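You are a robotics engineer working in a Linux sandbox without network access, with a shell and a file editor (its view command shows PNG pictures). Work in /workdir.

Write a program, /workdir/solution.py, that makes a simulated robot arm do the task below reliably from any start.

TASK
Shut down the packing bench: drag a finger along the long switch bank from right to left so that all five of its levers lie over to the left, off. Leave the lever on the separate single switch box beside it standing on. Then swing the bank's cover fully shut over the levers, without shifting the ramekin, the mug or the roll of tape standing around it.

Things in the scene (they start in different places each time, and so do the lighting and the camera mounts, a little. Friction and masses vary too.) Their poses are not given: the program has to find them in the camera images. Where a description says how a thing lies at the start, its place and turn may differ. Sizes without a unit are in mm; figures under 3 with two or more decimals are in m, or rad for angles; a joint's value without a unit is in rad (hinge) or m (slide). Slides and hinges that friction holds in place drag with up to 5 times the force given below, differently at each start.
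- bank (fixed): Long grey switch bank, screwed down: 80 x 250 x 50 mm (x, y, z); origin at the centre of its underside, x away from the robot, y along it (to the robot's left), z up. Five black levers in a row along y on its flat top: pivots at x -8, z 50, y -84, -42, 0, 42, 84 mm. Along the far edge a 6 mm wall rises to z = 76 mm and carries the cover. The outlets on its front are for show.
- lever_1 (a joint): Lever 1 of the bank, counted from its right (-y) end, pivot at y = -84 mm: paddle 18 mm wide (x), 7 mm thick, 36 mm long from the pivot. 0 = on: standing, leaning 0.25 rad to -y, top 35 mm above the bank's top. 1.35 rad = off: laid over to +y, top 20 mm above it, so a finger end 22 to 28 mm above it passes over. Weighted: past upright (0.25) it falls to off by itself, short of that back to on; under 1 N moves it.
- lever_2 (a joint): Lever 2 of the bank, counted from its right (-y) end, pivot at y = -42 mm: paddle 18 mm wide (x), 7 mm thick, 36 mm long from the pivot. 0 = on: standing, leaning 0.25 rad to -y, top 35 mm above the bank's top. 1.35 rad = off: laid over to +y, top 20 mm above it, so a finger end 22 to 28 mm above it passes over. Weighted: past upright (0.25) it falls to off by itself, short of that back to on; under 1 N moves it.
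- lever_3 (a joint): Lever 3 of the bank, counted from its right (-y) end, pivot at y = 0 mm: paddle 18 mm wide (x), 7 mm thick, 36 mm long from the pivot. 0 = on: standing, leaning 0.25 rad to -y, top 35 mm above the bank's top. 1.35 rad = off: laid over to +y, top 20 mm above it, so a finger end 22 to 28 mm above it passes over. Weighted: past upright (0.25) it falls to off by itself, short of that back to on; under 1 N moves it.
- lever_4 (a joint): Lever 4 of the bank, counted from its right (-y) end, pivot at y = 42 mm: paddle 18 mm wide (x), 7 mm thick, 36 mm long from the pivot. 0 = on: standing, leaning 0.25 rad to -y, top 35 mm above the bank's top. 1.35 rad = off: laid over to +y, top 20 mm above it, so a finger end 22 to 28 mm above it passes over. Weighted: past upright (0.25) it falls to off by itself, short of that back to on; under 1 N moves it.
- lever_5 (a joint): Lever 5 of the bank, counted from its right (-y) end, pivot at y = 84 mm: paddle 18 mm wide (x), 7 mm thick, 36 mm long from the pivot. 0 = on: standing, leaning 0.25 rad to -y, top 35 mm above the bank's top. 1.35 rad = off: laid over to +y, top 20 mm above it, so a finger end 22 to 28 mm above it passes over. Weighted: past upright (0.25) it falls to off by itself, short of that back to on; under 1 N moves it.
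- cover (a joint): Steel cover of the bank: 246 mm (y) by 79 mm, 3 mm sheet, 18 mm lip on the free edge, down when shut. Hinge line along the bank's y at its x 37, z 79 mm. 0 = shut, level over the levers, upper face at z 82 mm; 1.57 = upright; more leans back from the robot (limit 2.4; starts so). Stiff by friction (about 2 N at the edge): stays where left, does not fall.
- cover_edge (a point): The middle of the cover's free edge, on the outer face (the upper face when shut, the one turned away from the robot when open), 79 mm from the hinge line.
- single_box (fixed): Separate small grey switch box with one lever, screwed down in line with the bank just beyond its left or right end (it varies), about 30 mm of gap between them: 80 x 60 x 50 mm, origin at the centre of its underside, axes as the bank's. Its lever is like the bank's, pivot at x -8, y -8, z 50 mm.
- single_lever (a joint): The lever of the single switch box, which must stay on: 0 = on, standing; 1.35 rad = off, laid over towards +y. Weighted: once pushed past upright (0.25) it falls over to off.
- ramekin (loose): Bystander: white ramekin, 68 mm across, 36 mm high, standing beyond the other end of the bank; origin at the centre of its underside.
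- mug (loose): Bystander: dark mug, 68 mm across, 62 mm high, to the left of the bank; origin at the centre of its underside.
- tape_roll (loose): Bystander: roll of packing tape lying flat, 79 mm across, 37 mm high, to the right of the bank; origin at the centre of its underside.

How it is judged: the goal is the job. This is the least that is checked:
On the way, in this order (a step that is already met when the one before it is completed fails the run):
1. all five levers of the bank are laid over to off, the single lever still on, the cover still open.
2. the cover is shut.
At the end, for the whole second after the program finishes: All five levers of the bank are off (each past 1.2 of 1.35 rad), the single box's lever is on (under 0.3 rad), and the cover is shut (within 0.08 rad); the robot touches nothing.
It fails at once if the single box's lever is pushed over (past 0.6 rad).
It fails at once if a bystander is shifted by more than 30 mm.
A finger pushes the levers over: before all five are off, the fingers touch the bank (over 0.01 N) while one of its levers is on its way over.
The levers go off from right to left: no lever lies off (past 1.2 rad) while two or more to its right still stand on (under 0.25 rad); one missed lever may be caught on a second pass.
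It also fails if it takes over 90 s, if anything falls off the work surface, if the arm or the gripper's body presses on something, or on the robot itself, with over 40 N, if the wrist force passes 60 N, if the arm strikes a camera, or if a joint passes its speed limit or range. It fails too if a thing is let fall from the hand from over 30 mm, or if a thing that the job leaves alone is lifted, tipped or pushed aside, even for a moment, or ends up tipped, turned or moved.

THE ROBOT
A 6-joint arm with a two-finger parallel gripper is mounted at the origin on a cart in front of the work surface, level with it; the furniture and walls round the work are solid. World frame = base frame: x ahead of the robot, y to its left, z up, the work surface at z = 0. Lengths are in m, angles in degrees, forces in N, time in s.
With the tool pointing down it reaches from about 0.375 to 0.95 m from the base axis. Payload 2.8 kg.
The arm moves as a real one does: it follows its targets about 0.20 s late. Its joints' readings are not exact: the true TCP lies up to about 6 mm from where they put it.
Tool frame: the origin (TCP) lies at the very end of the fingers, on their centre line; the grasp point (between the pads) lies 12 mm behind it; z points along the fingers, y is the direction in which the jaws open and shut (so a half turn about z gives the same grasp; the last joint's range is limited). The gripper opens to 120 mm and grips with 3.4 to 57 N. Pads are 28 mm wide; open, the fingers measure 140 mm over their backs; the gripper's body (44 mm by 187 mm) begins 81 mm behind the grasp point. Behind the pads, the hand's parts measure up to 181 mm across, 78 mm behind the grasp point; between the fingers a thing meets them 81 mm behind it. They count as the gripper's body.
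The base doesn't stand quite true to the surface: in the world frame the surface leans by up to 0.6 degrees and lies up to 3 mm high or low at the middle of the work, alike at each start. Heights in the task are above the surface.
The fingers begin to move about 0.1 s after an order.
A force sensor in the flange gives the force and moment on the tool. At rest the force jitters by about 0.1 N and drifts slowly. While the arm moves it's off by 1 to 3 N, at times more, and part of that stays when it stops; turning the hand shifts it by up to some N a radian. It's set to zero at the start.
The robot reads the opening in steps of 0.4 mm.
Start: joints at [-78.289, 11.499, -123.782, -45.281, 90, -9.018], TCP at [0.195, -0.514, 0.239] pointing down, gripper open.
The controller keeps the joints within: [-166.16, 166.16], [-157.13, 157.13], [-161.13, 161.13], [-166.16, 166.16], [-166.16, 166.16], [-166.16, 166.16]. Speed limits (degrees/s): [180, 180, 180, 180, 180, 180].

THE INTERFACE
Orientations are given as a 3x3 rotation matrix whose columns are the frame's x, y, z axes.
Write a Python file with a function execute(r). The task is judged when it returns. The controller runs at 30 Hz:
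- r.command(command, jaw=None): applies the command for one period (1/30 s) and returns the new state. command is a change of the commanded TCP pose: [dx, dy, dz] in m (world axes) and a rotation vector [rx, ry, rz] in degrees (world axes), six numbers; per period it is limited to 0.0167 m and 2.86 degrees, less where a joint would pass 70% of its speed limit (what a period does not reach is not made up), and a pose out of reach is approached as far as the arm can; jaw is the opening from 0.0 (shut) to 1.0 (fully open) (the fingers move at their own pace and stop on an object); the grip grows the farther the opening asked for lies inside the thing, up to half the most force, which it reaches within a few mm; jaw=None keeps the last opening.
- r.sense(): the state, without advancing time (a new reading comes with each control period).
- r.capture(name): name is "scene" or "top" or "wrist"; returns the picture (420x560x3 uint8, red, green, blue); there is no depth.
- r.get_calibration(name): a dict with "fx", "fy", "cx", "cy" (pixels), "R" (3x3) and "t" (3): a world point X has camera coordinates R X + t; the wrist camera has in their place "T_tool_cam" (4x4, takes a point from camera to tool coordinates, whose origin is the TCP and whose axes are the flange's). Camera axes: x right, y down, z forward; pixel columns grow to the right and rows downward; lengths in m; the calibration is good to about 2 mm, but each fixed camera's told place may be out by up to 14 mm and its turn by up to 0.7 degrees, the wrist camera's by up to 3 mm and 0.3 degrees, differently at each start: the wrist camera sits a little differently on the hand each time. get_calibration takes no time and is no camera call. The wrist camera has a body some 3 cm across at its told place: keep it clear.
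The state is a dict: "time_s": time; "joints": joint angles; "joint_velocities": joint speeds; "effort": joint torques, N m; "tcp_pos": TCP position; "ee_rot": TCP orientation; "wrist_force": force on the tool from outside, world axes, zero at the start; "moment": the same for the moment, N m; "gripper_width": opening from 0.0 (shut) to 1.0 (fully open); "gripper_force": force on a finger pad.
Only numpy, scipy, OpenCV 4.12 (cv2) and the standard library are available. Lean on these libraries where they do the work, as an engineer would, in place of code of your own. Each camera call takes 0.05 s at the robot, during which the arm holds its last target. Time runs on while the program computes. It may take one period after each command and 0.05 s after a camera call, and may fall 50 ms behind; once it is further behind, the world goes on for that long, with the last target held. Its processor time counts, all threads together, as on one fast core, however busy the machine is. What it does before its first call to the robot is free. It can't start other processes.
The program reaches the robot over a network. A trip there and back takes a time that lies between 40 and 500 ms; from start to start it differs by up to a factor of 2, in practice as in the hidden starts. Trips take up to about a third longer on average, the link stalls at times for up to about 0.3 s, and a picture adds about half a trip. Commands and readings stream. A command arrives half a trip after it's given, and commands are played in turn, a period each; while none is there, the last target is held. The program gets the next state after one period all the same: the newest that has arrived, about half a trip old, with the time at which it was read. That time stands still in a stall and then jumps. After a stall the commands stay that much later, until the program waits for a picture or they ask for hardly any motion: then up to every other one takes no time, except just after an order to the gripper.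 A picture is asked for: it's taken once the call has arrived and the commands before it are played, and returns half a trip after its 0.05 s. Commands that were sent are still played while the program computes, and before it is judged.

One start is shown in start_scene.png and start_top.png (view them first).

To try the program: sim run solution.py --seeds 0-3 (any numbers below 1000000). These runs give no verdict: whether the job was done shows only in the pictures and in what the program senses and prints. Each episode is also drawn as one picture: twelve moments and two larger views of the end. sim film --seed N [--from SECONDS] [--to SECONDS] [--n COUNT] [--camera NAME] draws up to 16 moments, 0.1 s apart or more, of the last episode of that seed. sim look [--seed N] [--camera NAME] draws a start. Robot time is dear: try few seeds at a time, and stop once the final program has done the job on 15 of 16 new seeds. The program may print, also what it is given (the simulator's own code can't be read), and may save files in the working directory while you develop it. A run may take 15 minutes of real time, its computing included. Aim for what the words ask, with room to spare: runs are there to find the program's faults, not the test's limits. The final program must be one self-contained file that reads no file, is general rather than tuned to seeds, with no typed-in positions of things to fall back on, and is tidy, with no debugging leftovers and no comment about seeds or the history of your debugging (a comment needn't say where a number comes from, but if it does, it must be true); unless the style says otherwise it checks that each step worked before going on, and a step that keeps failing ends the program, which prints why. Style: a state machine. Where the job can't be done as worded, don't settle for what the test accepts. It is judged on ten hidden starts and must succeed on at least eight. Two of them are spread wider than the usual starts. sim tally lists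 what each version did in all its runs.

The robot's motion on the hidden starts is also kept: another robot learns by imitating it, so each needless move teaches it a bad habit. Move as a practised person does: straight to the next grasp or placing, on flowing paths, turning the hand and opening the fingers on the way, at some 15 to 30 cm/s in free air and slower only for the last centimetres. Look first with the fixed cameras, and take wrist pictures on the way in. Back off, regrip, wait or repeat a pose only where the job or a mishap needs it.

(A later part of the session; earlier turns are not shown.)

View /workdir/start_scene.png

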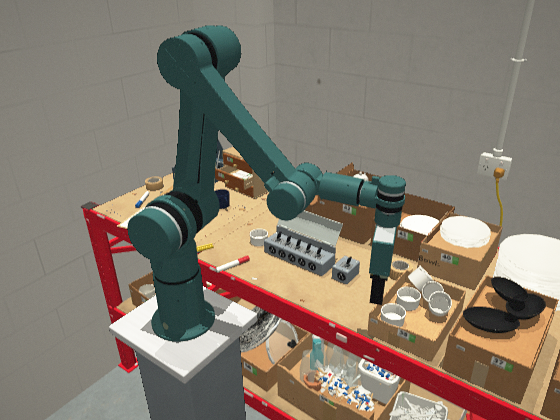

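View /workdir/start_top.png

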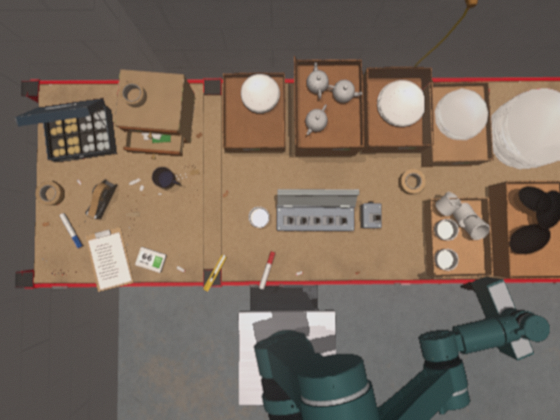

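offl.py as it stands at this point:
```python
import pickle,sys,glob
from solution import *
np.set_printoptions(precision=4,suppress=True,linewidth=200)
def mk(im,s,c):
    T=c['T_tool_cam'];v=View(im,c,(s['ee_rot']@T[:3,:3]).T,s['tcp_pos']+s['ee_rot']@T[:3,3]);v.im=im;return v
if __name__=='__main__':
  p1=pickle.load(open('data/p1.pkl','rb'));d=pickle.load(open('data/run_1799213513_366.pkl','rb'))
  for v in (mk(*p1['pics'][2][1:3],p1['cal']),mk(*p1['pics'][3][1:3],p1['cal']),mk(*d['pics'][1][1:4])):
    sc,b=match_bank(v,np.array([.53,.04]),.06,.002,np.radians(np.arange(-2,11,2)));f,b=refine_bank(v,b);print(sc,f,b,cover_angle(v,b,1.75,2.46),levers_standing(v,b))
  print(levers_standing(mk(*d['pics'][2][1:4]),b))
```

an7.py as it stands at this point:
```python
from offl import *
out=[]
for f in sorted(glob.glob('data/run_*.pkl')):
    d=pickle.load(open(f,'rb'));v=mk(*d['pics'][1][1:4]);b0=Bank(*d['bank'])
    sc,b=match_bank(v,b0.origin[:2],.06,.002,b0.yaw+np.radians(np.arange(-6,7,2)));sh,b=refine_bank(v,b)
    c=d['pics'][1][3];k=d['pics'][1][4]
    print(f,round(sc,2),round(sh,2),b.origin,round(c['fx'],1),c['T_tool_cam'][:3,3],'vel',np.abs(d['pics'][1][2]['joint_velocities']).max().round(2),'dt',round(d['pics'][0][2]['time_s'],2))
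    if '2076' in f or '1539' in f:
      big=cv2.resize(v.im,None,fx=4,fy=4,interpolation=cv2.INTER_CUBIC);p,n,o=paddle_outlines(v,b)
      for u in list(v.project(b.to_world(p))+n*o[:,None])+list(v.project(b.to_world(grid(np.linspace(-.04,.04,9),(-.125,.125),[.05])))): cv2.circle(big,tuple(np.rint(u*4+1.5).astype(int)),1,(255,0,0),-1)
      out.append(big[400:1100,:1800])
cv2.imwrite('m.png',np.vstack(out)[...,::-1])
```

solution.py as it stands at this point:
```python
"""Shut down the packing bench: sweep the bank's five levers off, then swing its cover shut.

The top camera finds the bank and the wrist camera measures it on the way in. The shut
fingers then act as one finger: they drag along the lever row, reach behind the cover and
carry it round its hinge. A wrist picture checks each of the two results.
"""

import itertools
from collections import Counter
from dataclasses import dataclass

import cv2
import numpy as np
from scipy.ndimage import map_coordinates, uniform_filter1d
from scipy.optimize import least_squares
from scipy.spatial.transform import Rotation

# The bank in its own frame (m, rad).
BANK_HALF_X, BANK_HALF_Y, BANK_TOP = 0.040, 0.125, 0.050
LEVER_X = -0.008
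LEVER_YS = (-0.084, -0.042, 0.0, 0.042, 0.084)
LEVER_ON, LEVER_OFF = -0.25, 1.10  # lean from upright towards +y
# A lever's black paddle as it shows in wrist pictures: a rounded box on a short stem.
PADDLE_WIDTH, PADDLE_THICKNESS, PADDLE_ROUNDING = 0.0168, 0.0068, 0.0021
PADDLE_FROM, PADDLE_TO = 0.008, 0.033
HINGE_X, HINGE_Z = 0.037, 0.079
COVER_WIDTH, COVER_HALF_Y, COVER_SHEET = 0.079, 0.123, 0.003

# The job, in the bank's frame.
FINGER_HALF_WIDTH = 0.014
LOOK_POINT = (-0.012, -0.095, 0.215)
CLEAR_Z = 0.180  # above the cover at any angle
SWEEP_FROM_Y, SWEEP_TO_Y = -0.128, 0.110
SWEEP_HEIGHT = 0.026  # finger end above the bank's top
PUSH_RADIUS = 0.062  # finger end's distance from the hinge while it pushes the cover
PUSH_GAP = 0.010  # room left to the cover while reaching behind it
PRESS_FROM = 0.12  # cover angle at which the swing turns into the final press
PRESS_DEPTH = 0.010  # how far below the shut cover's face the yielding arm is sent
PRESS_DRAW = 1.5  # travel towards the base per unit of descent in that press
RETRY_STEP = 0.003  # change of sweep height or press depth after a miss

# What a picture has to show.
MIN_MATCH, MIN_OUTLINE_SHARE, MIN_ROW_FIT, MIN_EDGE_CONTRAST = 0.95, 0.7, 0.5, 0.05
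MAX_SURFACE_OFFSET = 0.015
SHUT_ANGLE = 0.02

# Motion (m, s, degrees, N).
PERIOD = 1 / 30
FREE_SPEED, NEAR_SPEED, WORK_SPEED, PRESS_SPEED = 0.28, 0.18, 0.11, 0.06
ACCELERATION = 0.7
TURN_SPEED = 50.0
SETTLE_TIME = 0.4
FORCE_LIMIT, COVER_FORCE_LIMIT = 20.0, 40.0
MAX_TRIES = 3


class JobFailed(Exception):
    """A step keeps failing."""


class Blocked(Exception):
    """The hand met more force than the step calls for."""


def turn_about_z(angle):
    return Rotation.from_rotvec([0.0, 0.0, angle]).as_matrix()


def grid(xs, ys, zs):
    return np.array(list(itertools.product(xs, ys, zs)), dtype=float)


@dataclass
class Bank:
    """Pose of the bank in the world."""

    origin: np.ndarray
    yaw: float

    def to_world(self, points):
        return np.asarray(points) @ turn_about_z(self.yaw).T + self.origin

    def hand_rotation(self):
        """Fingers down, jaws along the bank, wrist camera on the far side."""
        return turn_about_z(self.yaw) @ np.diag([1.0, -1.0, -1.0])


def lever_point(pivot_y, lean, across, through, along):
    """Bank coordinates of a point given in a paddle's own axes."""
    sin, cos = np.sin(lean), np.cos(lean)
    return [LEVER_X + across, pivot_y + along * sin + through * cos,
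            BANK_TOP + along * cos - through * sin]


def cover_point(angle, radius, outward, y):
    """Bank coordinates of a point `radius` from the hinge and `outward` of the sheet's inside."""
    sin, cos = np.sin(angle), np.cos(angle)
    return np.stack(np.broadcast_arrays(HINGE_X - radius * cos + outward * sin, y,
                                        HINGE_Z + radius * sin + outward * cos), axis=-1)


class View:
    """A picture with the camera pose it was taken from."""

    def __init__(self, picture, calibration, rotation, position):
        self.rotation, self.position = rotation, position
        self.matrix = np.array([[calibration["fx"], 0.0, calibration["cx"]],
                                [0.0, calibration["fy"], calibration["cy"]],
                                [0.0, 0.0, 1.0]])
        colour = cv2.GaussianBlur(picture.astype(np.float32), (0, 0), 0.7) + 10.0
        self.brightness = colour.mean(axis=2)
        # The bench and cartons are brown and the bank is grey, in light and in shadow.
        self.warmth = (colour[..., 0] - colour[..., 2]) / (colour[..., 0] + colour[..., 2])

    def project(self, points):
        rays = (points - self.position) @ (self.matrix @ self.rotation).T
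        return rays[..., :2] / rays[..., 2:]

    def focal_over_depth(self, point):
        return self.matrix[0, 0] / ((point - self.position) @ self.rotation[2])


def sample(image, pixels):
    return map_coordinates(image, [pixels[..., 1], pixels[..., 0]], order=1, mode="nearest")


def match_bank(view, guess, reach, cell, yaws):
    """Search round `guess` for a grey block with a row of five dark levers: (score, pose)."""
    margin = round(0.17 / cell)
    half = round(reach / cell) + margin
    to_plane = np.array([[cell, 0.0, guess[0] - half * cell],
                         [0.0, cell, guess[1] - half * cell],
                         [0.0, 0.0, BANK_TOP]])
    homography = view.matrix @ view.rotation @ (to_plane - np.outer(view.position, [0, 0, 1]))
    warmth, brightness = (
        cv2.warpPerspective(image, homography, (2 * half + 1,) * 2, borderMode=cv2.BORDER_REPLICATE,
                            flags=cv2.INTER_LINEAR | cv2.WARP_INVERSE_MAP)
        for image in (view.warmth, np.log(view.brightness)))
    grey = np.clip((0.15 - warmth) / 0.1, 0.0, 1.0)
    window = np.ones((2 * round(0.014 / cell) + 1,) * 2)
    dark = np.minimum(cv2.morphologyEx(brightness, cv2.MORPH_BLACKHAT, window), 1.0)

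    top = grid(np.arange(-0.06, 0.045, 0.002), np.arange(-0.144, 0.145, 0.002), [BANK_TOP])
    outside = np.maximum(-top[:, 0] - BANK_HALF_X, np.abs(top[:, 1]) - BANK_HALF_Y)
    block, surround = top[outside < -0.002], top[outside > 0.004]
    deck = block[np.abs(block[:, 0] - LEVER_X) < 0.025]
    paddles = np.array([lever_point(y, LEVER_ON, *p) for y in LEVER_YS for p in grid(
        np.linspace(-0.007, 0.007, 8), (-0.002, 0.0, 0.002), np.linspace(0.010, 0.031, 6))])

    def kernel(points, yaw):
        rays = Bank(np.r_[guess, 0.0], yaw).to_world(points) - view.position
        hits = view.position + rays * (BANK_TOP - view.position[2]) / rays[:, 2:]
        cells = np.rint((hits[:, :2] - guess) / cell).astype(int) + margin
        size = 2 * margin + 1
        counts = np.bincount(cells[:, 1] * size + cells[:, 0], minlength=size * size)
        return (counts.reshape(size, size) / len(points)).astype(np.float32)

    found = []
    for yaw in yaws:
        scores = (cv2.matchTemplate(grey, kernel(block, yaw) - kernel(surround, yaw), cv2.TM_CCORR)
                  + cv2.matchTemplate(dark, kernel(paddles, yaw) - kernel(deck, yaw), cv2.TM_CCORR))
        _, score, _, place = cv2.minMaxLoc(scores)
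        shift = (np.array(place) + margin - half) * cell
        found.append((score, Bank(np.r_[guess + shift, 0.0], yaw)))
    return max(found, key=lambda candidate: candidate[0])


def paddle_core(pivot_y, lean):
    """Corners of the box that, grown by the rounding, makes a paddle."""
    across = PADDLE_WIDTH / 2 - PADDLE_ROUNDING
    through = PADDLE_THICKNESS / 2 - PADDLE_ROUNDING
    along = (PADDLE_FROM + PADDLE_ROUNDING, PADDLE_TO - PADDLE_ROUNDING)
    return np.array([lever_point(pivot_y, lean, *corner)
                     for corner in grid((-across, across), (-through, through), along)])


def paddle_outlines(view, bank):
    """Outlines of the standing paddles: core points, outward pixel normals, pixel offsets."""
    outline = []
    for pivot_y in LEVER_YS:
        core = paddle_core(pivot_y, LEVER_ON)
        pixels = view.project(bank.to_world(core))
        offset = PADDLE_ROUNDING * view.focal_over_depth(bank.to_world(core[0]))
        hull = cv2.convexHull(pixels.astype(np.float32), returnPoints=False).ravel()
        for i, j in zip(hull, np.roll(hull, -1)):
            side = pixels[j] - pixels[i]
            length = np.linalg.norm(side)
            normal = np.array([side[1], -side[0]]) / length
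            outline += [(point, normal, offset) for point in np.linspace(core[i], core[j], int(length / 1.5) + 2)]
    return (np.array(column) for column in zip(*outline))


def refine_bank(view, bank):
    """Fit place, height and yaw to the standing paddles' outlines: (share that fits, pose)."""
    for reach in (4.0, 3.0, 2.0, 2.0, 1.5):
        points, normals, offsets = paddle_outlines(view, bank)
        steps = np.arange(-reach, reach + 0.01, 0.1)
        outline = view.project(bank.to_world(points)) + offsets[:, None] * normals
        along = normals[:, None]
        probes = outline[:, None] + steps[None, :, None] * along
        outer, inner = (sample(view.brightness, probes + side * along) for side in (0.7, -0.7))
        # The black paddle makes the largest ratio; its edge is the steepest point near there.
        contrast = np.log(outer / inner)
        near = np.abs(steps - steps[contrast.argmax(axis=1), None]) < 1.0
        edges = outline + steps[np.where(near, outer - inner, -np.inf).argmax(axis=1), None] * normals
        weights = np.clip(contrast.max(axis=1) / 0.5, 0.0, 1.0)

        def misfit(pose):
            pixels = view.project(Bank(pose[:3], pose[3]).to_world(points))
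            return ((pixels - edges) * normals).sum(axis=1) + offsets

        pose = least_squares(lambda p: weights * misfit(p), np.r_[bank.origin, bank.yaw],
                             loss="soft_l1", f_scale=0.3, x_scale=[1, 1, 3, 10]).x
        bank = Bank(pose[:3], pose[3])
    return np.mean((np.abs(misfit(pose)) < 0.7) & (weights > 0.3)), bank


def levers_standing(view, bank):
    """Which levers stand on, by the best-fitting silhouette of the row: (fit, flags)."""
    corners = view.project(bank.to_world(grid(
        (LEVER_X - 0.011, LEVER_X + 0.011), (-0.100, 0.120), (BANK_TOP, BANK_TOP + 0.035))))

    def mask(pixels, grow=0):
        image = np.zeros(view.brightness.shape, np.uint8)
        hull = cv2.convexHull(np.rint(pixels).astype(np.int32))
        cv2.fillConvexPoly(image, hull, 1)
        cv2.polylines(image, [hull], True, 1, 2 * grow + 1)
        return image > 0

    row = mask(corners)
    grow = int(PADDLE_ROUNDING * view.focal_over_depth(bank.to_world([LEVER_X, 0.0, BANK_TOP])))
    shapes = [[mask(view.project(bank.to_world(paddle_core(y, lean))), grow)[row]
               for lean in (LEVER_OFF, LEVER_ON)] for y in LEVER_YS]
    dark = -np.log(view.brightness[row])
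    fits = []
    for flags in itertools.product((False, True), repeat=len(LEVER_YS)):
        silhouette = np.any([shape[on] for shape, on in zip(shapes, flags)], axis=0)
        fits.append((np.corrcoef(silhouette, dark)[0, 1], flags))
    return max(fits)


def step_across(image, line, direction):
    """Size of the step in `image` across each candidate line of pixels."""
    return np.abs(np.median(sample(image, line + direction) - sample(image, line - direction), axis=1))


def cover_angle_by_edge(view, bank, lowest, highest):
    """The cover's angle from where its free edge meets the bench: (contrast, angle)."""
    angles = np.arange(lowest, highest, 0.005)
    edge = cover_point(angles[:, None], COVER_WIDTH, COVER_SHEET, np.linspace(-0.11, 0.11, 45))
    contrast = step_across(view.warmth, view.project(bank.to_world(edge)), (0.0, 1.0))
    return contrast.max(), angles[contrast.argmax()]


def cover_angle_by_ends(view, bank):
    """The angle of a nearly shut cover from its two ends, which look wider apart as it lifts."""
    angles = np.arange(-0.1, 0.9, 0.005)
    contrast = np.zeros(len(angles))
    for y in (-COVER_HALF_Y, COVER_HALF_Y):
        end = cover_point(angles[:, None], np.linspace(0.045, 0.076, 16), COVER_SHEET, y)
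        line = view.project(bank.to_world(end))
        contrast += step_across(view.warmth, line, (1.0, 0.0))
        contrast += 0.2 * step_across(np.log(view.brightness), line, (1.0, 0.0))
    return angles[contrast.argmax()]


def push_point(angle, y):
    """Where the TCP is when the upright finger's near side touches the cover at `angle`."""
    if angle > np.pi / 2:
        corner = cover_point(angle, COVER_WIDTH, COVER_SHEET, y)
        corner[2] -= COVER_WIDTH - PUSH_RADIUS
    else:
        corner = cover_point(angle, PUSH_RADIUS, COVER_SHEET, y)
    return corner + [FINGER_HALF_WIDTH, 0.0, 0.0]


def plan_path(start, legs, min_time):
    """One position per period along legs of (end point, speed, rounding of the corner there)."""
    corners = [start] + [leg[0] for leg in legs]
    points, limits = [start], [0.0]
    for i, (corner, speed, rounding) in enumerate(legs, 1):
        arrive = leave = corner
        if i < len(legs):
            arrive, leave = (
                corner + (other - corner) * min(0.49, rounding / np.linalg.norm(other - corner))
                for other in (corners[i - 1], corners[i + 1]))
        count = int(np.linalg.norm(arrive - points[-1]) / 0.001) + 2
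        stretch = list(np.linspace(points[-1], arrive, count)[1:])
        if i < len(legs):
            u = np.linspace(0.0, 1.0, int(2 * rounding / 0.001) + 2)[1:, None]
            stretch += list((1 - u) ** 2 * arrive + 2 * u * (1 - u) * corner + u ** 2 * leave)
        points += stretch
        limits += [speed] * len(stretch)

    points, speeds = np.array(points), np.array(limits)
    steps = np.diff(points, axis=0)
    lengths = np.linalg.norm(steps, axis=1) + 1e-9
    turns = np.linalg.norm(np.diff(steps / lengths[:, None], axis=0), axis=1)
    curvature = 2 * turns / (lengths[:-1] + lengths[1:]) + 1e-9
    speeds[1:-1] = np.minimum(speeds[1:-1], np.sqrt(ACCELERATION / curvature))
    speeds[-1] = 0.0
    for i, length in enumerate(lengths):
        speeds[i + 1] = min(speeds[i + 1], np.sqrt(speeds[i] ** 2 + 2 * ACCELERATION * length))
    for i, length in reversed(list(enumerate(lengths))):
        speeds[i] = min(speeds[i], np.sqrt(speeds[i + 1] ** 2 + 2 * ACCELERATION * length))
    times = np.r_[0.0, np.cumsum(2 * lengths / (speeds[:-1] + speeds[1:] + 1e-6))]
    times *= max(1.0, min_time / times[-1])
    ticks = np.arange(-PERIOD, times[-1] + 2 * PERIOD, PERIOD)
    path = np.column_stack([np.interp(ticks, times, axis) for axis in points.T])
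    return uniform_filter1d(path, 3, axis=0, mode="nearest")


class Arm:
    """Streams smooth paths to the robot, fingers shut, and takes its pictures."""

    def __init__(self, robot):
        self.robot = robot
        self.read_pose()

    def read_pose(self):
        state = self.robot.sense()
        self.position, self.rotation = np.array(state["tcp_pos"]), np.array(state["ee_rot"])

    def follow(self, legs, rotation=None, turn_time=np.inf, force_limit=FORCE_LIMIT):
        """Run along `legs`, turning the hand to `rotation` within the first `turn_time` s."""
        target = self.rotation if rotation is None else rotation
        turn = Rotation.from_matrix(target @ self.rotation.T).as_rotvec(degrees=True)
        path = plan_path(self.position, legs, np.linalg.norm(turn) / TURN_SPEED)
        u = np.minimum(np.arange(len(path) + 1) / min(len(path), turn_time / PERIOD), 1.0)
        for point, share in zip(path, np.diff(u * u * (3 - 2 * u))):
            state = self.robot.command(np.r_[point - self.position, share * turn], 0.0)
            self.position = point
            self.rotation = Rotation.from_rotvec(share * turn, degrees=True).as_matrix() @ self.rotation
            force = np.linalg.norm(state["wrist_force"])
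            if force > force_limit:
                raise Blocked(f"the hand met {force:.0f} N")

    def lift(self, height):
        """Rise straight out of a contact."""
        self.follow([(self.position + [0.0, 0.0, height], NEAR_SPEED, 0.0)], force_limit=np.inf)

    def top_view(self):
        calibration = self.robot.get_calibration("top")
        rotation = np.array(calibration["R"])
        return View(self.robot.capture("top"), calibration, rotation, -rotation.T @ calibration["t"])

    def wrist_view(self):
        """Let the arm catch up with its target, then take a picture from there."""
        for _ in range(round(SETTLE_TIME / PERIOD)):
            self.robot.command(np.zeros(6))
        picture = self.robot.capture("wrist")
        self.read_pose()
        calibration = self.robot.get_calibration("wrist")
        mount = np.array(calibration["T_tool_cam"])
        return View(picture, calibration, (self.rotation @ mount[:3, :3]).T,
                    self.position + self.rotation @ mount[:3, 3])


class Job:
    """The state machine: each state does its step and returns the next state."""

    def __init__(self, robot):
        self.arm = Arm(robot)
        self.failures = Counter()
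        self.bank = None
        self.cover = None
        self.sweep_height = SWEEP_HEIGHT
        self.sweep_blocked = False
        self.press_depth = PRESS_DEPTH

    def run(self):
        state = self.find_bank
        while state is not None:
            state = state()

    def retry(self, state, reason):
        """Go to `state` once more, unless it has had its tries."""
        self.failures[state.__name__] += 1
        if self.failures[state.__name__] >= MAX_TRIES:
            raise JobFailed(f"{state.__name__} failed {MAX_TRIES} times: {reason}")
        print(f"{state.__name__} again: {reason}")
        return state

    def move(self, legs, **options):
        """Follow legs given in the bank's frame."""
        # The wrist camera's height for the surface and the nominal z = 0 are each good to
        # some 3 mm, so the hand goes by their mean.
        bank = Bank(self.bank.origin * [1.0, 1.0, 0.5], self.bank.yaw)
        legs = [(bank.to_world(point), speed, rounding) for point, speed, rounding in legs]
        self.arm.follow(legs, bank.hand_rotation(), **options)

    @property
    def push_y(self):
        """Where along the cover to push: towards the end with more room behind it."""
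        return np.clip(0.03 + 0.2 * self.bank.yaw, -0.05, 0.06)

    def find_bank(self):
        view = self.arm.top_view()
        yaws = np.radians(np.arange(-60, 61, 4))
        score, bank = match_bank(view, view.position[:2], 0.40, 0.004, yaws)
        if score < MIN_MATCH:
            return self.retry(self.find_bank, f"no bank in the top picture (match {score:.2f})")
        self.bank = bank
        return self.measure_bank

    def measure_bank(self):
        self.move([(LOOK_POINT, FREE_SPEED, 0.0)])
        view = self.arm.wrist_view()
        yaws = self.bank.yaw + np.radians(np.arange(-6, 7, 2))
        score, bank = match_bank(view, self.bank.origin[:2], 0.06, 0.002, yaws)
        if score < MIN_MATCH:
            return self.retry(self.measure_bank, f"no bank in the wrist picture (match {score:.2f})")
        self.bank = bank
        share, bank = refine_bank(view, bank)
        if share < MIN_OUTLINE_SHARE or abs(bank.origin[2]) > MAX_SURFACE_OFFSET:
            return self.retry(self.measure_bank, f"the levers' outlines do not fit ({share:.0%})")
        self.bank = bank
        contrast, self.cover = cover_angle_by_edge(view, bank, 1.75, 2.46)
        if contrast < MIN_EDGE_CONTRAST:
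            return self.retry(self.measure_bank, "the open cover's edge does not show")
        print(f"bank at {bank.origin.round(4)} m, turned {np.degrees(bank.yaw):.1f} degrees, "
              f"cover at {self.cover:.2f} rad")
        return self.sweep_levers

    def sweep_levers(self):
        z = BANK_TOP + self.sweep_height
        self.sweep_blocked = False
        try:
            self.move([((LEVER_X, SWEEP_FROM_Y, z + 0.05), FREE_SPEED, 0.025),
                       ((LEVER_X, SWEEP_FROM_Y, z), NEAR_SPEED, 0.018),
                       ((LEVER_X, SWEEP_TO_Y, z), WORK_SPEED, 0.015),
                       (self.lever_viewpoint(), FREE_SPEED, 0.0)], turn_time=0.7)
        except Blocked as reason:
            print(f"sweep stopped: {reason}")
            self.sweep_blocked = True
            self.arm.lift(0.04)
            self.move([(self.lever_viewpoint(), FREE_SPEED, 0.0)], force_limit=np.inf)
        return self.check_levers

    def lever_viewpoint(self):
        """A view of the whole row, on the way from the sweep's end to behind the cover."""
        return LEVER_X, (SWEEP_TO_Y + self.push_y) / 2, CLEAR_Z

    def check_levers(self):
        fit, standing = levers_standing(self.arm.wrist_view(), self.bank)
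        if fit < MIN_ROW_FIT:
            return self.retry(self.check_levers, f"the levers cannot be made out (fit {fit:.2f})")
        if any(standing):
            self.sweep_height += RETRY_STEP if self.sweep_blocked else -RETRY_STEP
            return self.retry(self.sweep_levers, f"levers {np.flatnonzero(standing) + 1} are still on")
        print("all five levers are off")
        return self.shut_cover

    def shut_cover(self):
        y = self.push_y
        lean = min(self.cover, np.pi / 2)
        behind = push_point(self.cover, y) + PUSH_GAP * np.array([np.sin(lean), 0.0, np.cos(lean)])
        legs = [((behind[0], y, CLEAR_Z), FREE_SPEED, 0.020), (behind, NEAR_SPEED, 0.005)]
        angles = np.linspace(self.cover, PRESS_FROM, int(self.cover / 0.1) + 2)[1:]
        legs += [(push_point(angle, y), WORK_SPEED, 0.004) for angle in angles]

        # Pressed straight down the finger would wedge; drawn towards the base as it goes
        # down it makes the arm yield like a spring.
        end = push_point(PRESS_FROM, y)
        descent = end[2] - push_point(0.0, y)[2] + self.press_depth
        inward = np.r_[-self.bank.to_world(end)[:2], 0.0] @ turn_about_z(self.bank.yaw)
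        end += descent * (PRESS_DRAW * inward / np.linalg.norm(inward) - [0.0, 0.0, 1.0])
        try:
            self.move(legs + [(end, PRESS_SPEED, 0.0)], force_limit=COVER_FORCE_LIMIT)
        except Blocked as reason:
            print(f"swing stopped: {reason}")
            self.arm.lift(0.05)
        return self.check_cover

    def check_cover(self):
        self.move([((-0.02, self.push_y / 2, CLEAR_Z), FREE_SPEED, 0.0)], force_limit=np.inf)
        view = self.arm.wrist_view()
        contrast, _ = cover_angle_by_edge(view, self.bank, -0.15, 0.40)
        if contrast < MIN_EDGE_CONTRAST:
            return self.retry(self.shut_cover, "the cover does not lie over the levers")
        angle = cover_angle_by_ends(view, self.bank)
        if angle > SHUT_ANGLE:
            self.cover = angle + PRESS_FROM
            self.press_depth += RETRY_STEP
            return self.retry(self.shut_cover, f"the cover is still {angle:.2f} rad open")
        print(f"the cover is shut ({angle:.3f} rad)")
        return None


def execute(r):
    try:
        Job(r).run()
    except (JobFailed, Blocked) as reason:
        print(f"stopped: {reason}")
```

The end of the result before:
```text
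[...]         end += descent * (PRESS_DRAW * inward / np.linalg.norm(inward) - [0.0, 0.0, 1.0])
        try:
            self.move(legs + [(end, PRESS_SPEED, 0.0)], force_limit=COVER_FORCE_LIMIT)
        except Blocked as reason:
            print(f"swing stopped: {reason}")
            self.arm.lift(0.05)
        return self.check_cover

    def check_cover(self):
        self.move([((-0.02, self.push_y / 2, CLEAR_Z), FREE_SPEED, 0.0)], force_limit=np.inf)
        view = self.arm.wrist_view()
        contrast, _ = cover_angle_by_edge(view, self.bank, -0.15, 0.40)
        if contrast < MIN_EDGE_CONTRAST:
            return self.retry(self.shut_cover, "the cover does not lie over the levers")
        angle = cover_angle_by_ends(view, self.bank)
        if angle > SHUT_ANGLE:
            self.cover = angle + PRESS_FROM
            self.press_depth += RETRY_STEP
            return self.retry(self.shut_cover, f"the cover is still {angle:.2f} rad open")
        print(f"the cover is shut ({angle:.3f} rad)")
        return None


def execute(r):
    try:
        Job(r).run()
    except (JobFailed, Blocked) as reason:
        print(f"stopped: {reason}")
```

```bash
cd /workdir; python3 - <<'E'
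s=open('solution.py').read()
def rep(a,b):
    global s
    assert s.count(a)==1,a
    s=s.replace(a,b)
rep('''        # The bench and cartons are brown and the bank is grey, in light and in shadow.
        self.warmth = (colour[..., 0] - colour[..., 2]) / (colour[..., 0] + colour[..., 2])
''','''        # The bench and cartons are brown and the bank is grey, in light and in shadow.
        # The cap keeps one brown from making an edge against another.
        red, blue = colour[..., 0], colour[..., 2]
        self.warmth = np.minimum((red - blue) / (red + blue), 0.18)
''')
rep('view, bank, 1.75, 2.46','view, bank, 1.6, 2.46')
rep('''            outline += [(point, normal, offset) for point in np.linspace(core[i], core[j], int(length / 1.5) + 2)]
''','''            points = np.linspace(core[i], core[j], int(length / 1.5) + 2)
            outline += [(point, normal, offset) for point in points]
''')
open('solution.py','w').write(s)
E
cat > an8.py <<'E'
from offl import *
for f in sorted(glob.glob('data/run_*.pkl')):
    d=pickle.load(open(f,'rb'));b=Bank(*d['bank']);V=[mk(*p[1:4]) for p in d['pics'][1:]]
    print(f[-12:],np.round(cover_angle_by_edge(V[0],b,1.6,2.46),3),np.round(cover_angle_by_edge(V[0],b,1.6,cover_angle_by_edge(V[0],b,1.6,2.46)[1]-.05),3),np.round(cover_angle_by_edge(V[0],b,cover_angle_by_edge(V[0],b,1.6,2.46)[1]+.06,2.46),3),round(levers_standing(V[1],b)[0],2),'open:',np.round(cover_angle_by_edge(V[1],b,-.15,.4),3),'shut:',np.round(cover_angle_by_edge(V[-1],b,-.15,.4),3),round(cover_angle_by_ends(V[-1],b),3))
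E
python3 an8.py; sim run solution.py --seeds 1000-1007
```

```text
3513_366.pkl [0.123 1.995] [0.017 1.68 ] [0.    2.055] 0.74 open: [ 0.   -0.15] shut: [ 0.   -0.15] 0.26
3706_503.pkl [0.124 2.15 ] [0.014 1.65 ] [0.   2.21] 0.85 open: [ 0.   -0.15] shut: [ 0.136 -0.05 ] -0.015
3720_700.pkl [0.131 2.06 ] [0.01  1.615] [0.003 2.175] 0.86 open: [0.002 0.25 ] shut: [ 0.133 -0.03 ] -0.01
721_1805.pkl [0.118 2.195] [0.015 1.625] [0.    2.255] 0.86 open: [ 0.   -0.15] shut: [ 0.12  -0.025] -0.015
4088_355.pkl [0.124 1.995] [0.015 1.685] [0.    2.055] 0.81 open: [ 0.   -0.15] shut: [ 0.131 -0.025] -0.045
102_1305.pkl [0.108 2.135] [0.005 1.7  ] [0.    2.195] 0.87 open: [ 0.   -0.15] shut: [ 0.11  -0.035] -0.02
117_1539.pkl [0.126 2.155] [0.008 1.605] [0.    2.215] 0.85 open: [ 0.   -0.15] shut: [ 0.13  -0.025] -0.02
131_2076.pkl [0.128 2.035] [0.006 1.61 ] [0.    2.095] 0.82 open: [ 0.   -0.15] shut: [ 0.122 -0.035] -0.02
14154_89.pkl [0.139 2.14 ] [0.003 1.685] [0.  2.2] 0.87 open: [ 0.   -0.15] shut: [ 0.148 -0.05 ] -0.045
250_1231.pkl [0.131 2.06 ] [0.011 1.625] [0.   2.12] 0.83 open: [ 0.   -0.15] shut: [ 0.147 -0.045] 0.005
seed 1000: ran (15.67 s, 0.08 s of it while the program computed)
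  peaks (forces smoothed over 0.04 s; joint_speed as a share of its limit): {'wrist_N': 22.05, 'joint_speed': 0.35}
  printed:
    bank at [ 0.451  -0.0014  0.001 ] m, turned 3.8 degrees, cover at 2.19 rad
    all five levers are off
    the cover is shut (-0.025 rad)
seed 1001: ran (14.54 s, 0.06 s of it while the program computed)
  peaks (forces smoothed over 0.04 s; joint_speed as a share of its limit): {'wrist_N': 33.24, 'joint_speed': 0.33}
  printed:
    bank at [ 0.4077 -0.2006 -0.0013] m, turned -14.1 degrees, cover at 2.29 rad
    all five levers are off
    the cover is shut (-0.015 rad)
seed 1002: ran (14.42 s, 0.1 s of it while the program computed)
  peaks (forces smoothed over 0.04 s; joint_speed as a share of its limit): {'wrist_N': 26.25, 'joint_speed': 0.32}
  printed:
    bank at [ 0.462  -0.0686  0.0025] m, turned -4.7 degrees, cover at 2.03 rad
    all five levers are off
    the cover is shut (-0.030 rad)
seed 1003: ran (14.84 s, 0.14 s of it while the program computed)
  peaks (forces smoothed over 0.04 s; joint_speed as a share of its limit): {'wrist_N': 22.61, 'joint_speed': 0.27}
  printed:
    bank at [ 5.169e-01 -2.090e-02 -4.000e-04] m, turned 0.1 degrees, cover at 2.01 rad
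    all five levers are off
    the cover is shut (-0.035 rad)
seed 1004: ran (15.09 s, 0.16 s of it while the program computed)
  peaks (forces smoothed over 0.04 s; joint_speed as a share of its limit): {'wrist_N': 19.1, 'joint_speed': 0.25}
  printed:
    bank at [ 0.5283 -0.0548  0.0011] m, turned -6.7 degrees, cover at 2.23 rad
    all five levers are off
    the cover is shut (-0.015 rad)
seed 1005: ran (14.98 s, 0.11 s of it while the program computed)
  peaks (forces smoothed over 0.04 s; joint_speed as a share of its limit): {'wrist_N': 19.9, 'joint_speed': 0.36}
  printed:
    bank at [0.4365 0.0934 0.0031] m, turned 18.3 degrees, cover at 2.01 rad
    all five levers are off
    the cover is shut (-0.050 rad)
seed 1006: ran (14.74 s, 0.1 s of it while the program computed)
  peaks (forces smoothed over 0.04 s; joint_speed as a share of its limit): {'wrist_N': 21.06, 'joint_speed': 0.3}
  printed:
    bank at [ 0.4845 -0.051  -0.0031] m, turned -17.3 degrees, cover at 2.28 rad
    all five levers are off
    the cover is shut (-0.035 rad)
seed 1007: ran (15.57 s, 0.2 s of it while the program computed)
  peaks (forces smoothed over 0.04 s; joint_speed as a share of its limit): {'wrist_N': 17.82, 'joint_speed': 0.31}
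  printed:
    bank at [4.421e-01 1.454e-01 2.000e-04] m, turned 4.8 degrees, cover at 2.10 rad
    all five levers are off
    the cover is shut (-0.025 rad)
seed 1000 drawn, picture: /workdir/pics/film_20_1000.png
seed 1001 drawn, picture: /workdir/pics/film_20_1001.png
seed 1002 drawn, picture: /workdir/pics/film_20_1002.png
seed 1003 drawn, picture: /workdir/pics/film_20_1003.png
seed 1004 drawn, picture: /workdir/pics/film_20_1004.png
seed 1005 drawn, picture: /workdir/pics/film_20_1005.png
seed 1006 drawn, picture: /workdir/pics/film_20_1006.png
seed 1007 drawn, picture: /workdir/pics/film_20_1007.png
8 run
```

```bash
cd /workdir; sim run solution.py --seeds 1008-1015; python3 -c "
import cv2,numpy as np,glob
for k,rng in enumerate((range(1000,1008),range(1008,1016))):
  o=[]
  for s in rng:
    im=cv2.imread(sorted(glob.glob(f'pics/film_*_{s}.png'))[-1])[675:]
    o.append(np.hstack([im[60:360,:600],cv2.resize(im[130:300,730:1070],(600,300),interpolation=cv2.INTER_CUBIC)]))
  cv2.imwrite(f'm{k}.png',cv2.resize(np.vstack([np.hstack(o[i:i+2]) for i in range(0,8,2)]),None,fx=.83,fy=.83,interpolation=cv2.INTER_AREA))
"
```

View /workdir/m0.png

View /workdir/m1.png

```text
seed 1008: ran (15.82 s, 0.12 s of it while the program computed)
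  peaks (forces smoothed over 0.04 s; joint_speed as a share of its limit): {'wrist_N': 12.6, 'joint_speed': 0.27}
  printed:
    bank at [0.5196 0.0369 0.0016] m, turned -13.4 degrees, cover at 2.07 rad
    all five levers are off
    the cover is shut (-0.010 rad)
seed 1009: ran (15.73 s, 0.12 s of it while the program computed)
  peaks (forces smoothed over 0.04 s; joint_speed as a share of its limit): {'wrist_N': 23.47, 'joint_speed': 0.31}
  printed:
    bank at [ 0.4906  0.0416 -0.0005] m, turned 24.4 degrees, cover at 1.98 rad
    all five levers are off
    the cover is shut (-0.010 rad)
seed 1010: ran (14.8 s, 0.06 s of it while the program computed)
  peaks (forces smoothed over 0.04 s; joint_speed as a share of its limit): {'wrist_N': 26.2, 'joint_speed': 0.33}
  printed:
    bank at [ 0.4492  0.0588 -0.0021] m, turned 2.1 degrees, cover at 2.09 rad
    all five levers are off
    the cover is shut (0.000 rad)
seed 1011: ran (14.9 s, 0.12 s of it while the program computed)
  peaks (forces smoothed over 0.04 s; joint_speed as a share of its limit): {'wrist_N': 27.72, 'joint_speed': 0.35}
  printed:
    bank at [ 0.4631 -0.0757 -0.0021] m, turned -32.6 degrees, cover at 2.02 rad
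    all five levers are off
    the cover is shut (-0.010 rad)
seed 1012: ran (15.27 s, 0.13 s of it while the program computed)
  peaks (forces smoothed over 0.04 s; joint_speed as a share of its limit): {'wrist_N': 20.92, 'joint_speed': 0.26}
  printed:
    bank at [0.508  0.1665 0.0009] m, turned 9.8 degrees, cover at 2.08 rad
    all five levers are off
    the cover is shut (-0.035 rad)
seed 1013: ran (14.75 s, 0.12 s of it while the program computed)
  peaks (forces smoothed over 0.04 s; joint_speed as a share of its limit): {'wrist_N': 25.75, 'joint_speed': 0.36}
  printed:
    bank at [ 4.44e-01 -4.25e-02  3.00e-04] m, turned -7.5 degrees, cover at 2.14 rad
    all five levers are off
    the cover is shut (-0.010 rad)
seed 1014: ran (14.27 s, 0.1 s of it while the program computed)
  peaks (forces smoothed over 0.04 s; joint_speed as a share of its limit): {'wrist_N': 28.51, 'joint_speed': 0.32}
  printed:
    bank at [ 0.4731 -0.0754  0.0016] m, turned 13.2 degrees, cover at 2.04 rad
    all five levers are off
    the cover is shut (-0.045 rad)
seed 1015: ran (14.87 s, 0.05 s of it while the program computed)
  peaks (forces smoothed over 0.04 s; joint_speed as a share of its limit): {'wrist_N': 22.08, 'joint_speed': 0.25}
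  printed:
    bank at [ 0.5223 -0.0897 -0.0006] m, turned -16.5 degrees, cover at 2.17 rad
    all five levers are off
    the cover is shut (0.005 rad)
seed 1008 drawn, picture: /workdir/pics/film_28_1008.png
seed 1009 drawn, picture: /workdir/pics/film_28_1009.png
seed 1010 drawn, picture: /workdir/pics/film_28_1010.png
seed 1011 drawn, picture: /workdir/pics/film_28_1011.png
seed 1012 drawn, picture: /workdir/pics/film_28_1012.png
seed 1013 drawn, picture: /workdir/pics/film_28_1013.png
seed 1014 drawn, picture: /workdir/pics/film_28_1014.png
seed 1015 drawn, picture: /workdir/pics/film_28_1015.png
8 run
```

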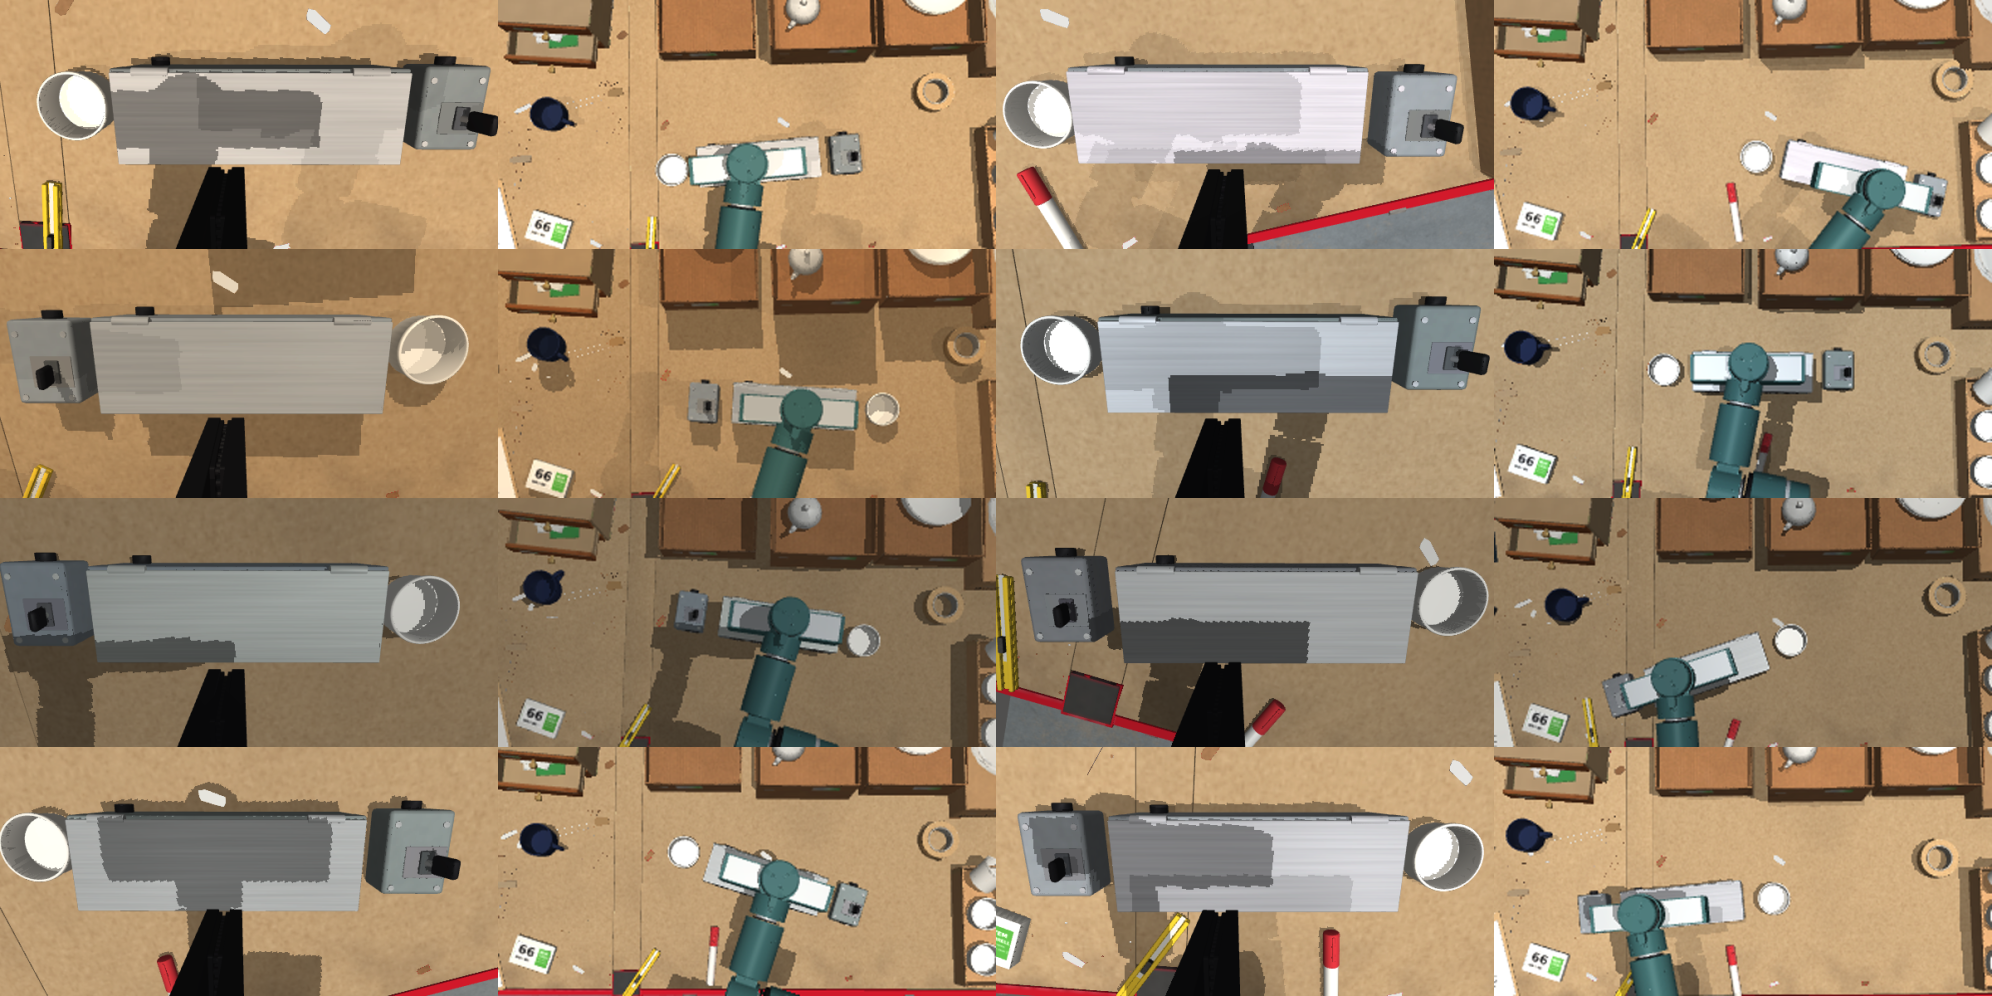

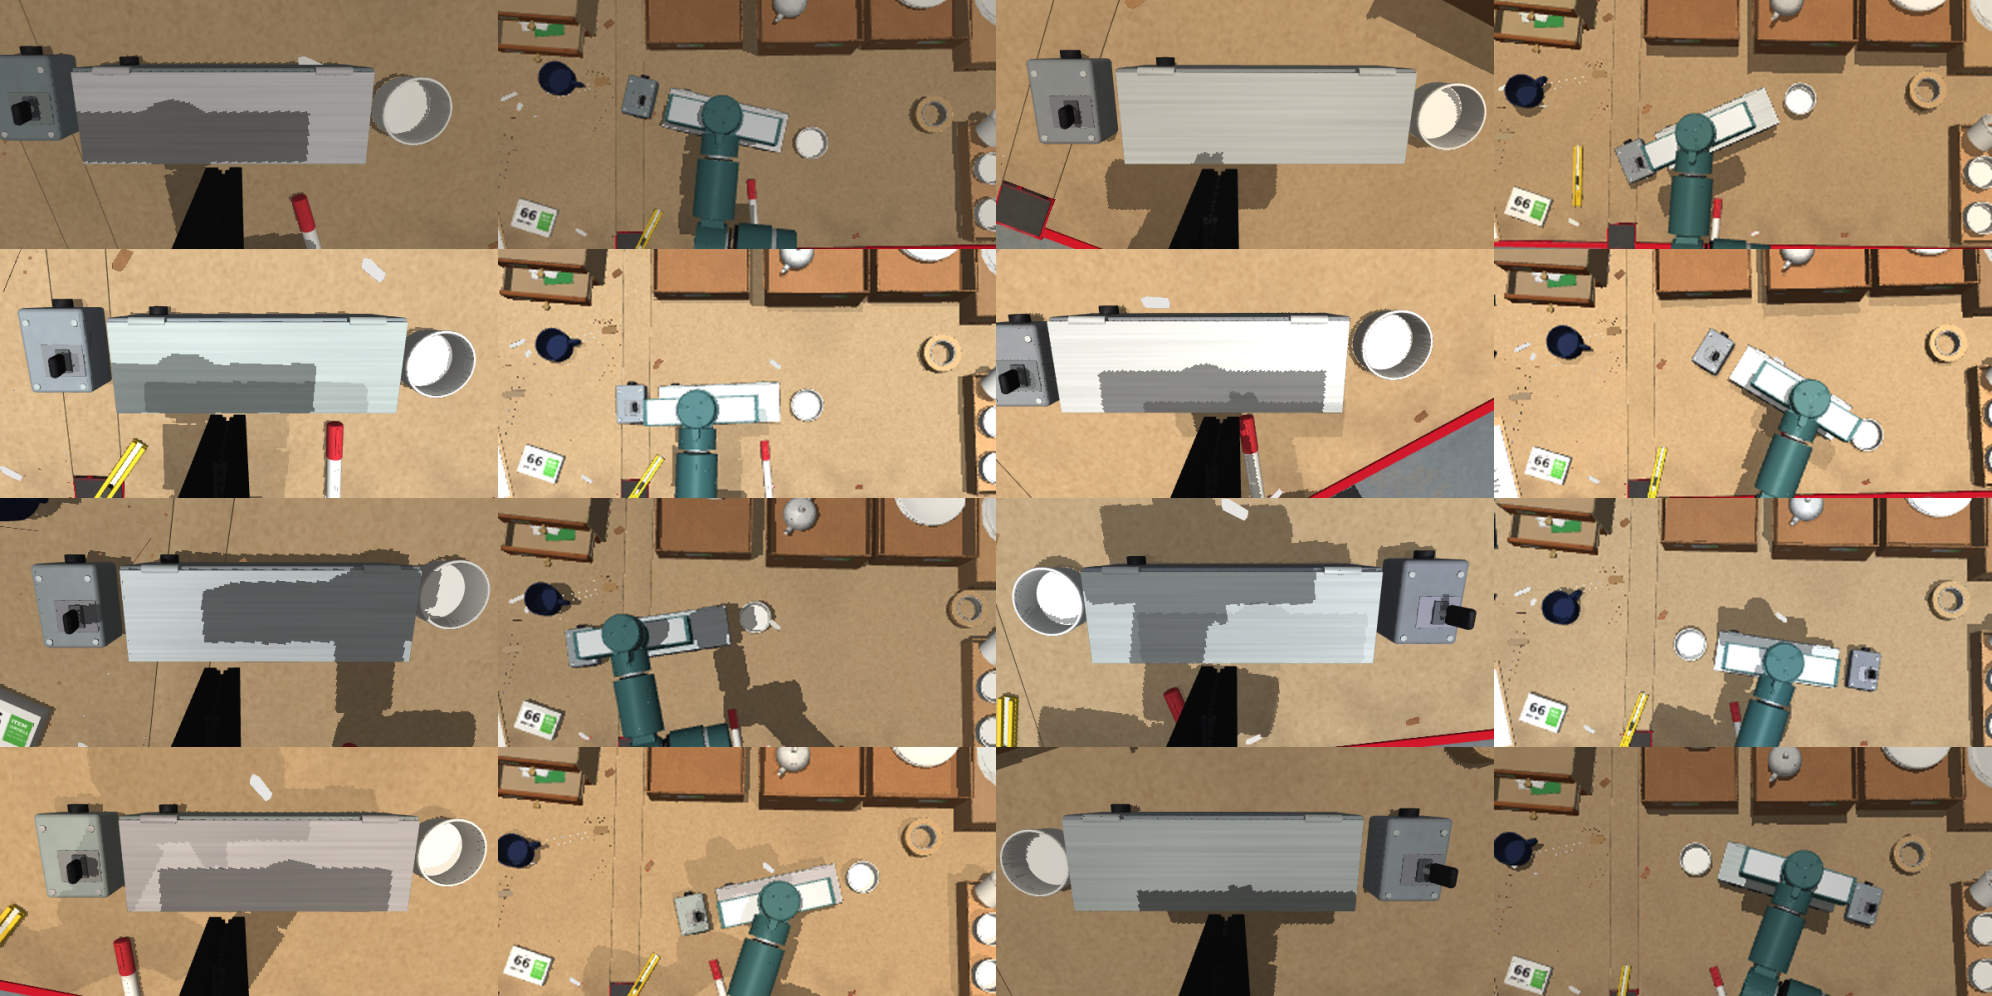

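```bash
cd /workdir; cat > an9.py <<'E'
import pickle,glob
from solution import *
np.set_printoptions(precision=3,suppress=True,linewidth=200)
def W(im): 
    c=cv2.GaussianBlur(im.astype(np.float32),(0,0),.7)+10;return (c[...,0]-c[...,2])/(c[...,0]+c[...,2])
for s in range(1000,1016):
    w=W(cv2.imread(sorted(glob.glob(f'pics/film_*_{s}.png'))[-1])[675:,:600,::-1]);print(s,round(np.median(w[200:250,200:400]),3),round(np.median(w),3),end=' | ')
print()
c=pickle.load(open('data/p0.pkl','rb'))['top'][1];R=[]
for f in sorted(glob.glob('tops/*.png')):
    im=cv2.imread(f)[...,::-1].copy();v=View(im,c,c['R'],-c['R'].T@c['t']);sc,b=match_bank(v,v.position[:2],.4,.004,np.radians(np.arange(-60,61,4)));w=W(im)
    ys=np.linspace(-.1,.1,20)
    R.append([int(f[5:8]),sc,*[np.median(sample(w,v.project(b.to_world(grid([x],ys,[z]))))) for x,z in((.06,.13),(.02,.05),(-.07,0))]])
R=np.array(R);print(R[np.argsort(-R[:,2])[:8]]);print(R[np.argsort(R[:,4])[:4]]);print(R[np.argsort(R[:,1])[:4]])
E
python3 an9.py
```

```text
1000 0.05 0.257 | 1001 -0.001 0.214 | 1002 0.061 0.282 | 1003 -0.035 0.183 | 1004 -0.006 0.197 | 1005 -0.006 0.194 | 1006 -0.001 0.221 | 1007 -0.008 0.216 | 1008 0.017 0.215 | 1009 0.04 0.248 | 1010 -0.018 0.204 | 1011 0.014 0.23 | 1012 -0.015 0.21 | 1013 -0.022 0.18 | 1014 0.049 0.251 | 1015 0.001 0.216 | 
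[[169.      1.628   0.057   0.029   0.239]
 [197.      1.396   0.054   0.038   0.24 ]
 [100.      1.499   0.046   0.009   0.222]
 [125.      1.483   0.041   0.024   0.23 ]
 [183.      1.24    0.038   0.031   0.21 ]
 [214.      1.554   0.038  -0.006   0.214]
 [116.      1.479   0.037   0.002   0.217]
 [135.      1.447   0.037   0.011   0.244]]
[[157.      1.608  -0.03   -0.048   0.18 ]
 [151.      1.401  -0.01   -0.004   0.187]
 [140.      1.568  -0.018  -0.039   0.188]
 [121.      1.45    0.007  -0.036   0.192]]
[[183.      1.24    0.038   0.031   0.21 ]
 [158.      1.351   0.022  -0.027   0.197]
 [199.      1.357   0.035   0.004   0.203]
 [173.      1.358   0.024   0.003   0.207]]
```

```bash
cd /workdir; sim tally; grep -nE "open\(|pickle|seed" solution.py; wc -l solution.py
```

```text
version 1, probe0.py: 1 runs, on seeds 1; peak wrist force 1 N, highest fall 0 mm, largest shift of a thing to be left alone 0 mm
version 2, probe1.py: 1 runs, on seeds 2; peak wrist force 1 N, highest fall 0 mm, largest shift of a thing to be left alone 0 mm
version 3, dev.py: 1 runs, on seeds 2; peak wrist force 60 N, highest fall 0 mm, largest shift of a thing to be left alone 0 mm
version 4, dev.py: 3 runs, on seeds 112,140-141; peak wrist force 31 N, highest fall 0 mm, largest shift of a thing to be left alone 0 mm
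version 5, dev.py: 5 runs, on seeds 2,107,144,149,183; peak wrist force 31 N, highest fall 0 mm, largest shift of a thing to be left alone 0 mm
version 6, dev.py: 1 runs, on seeds 218; peak wrist force 16 N, highest fall 0 mm, largest shift of a thing to be left alone 0 mm
version 7, solution.py as it stands: 16 runs, on seeds 1000-1015; peak wrist force 33 N, highest fall 0 mm, largest shift of a thing to be left alone 0 mm
497 solution.py
```

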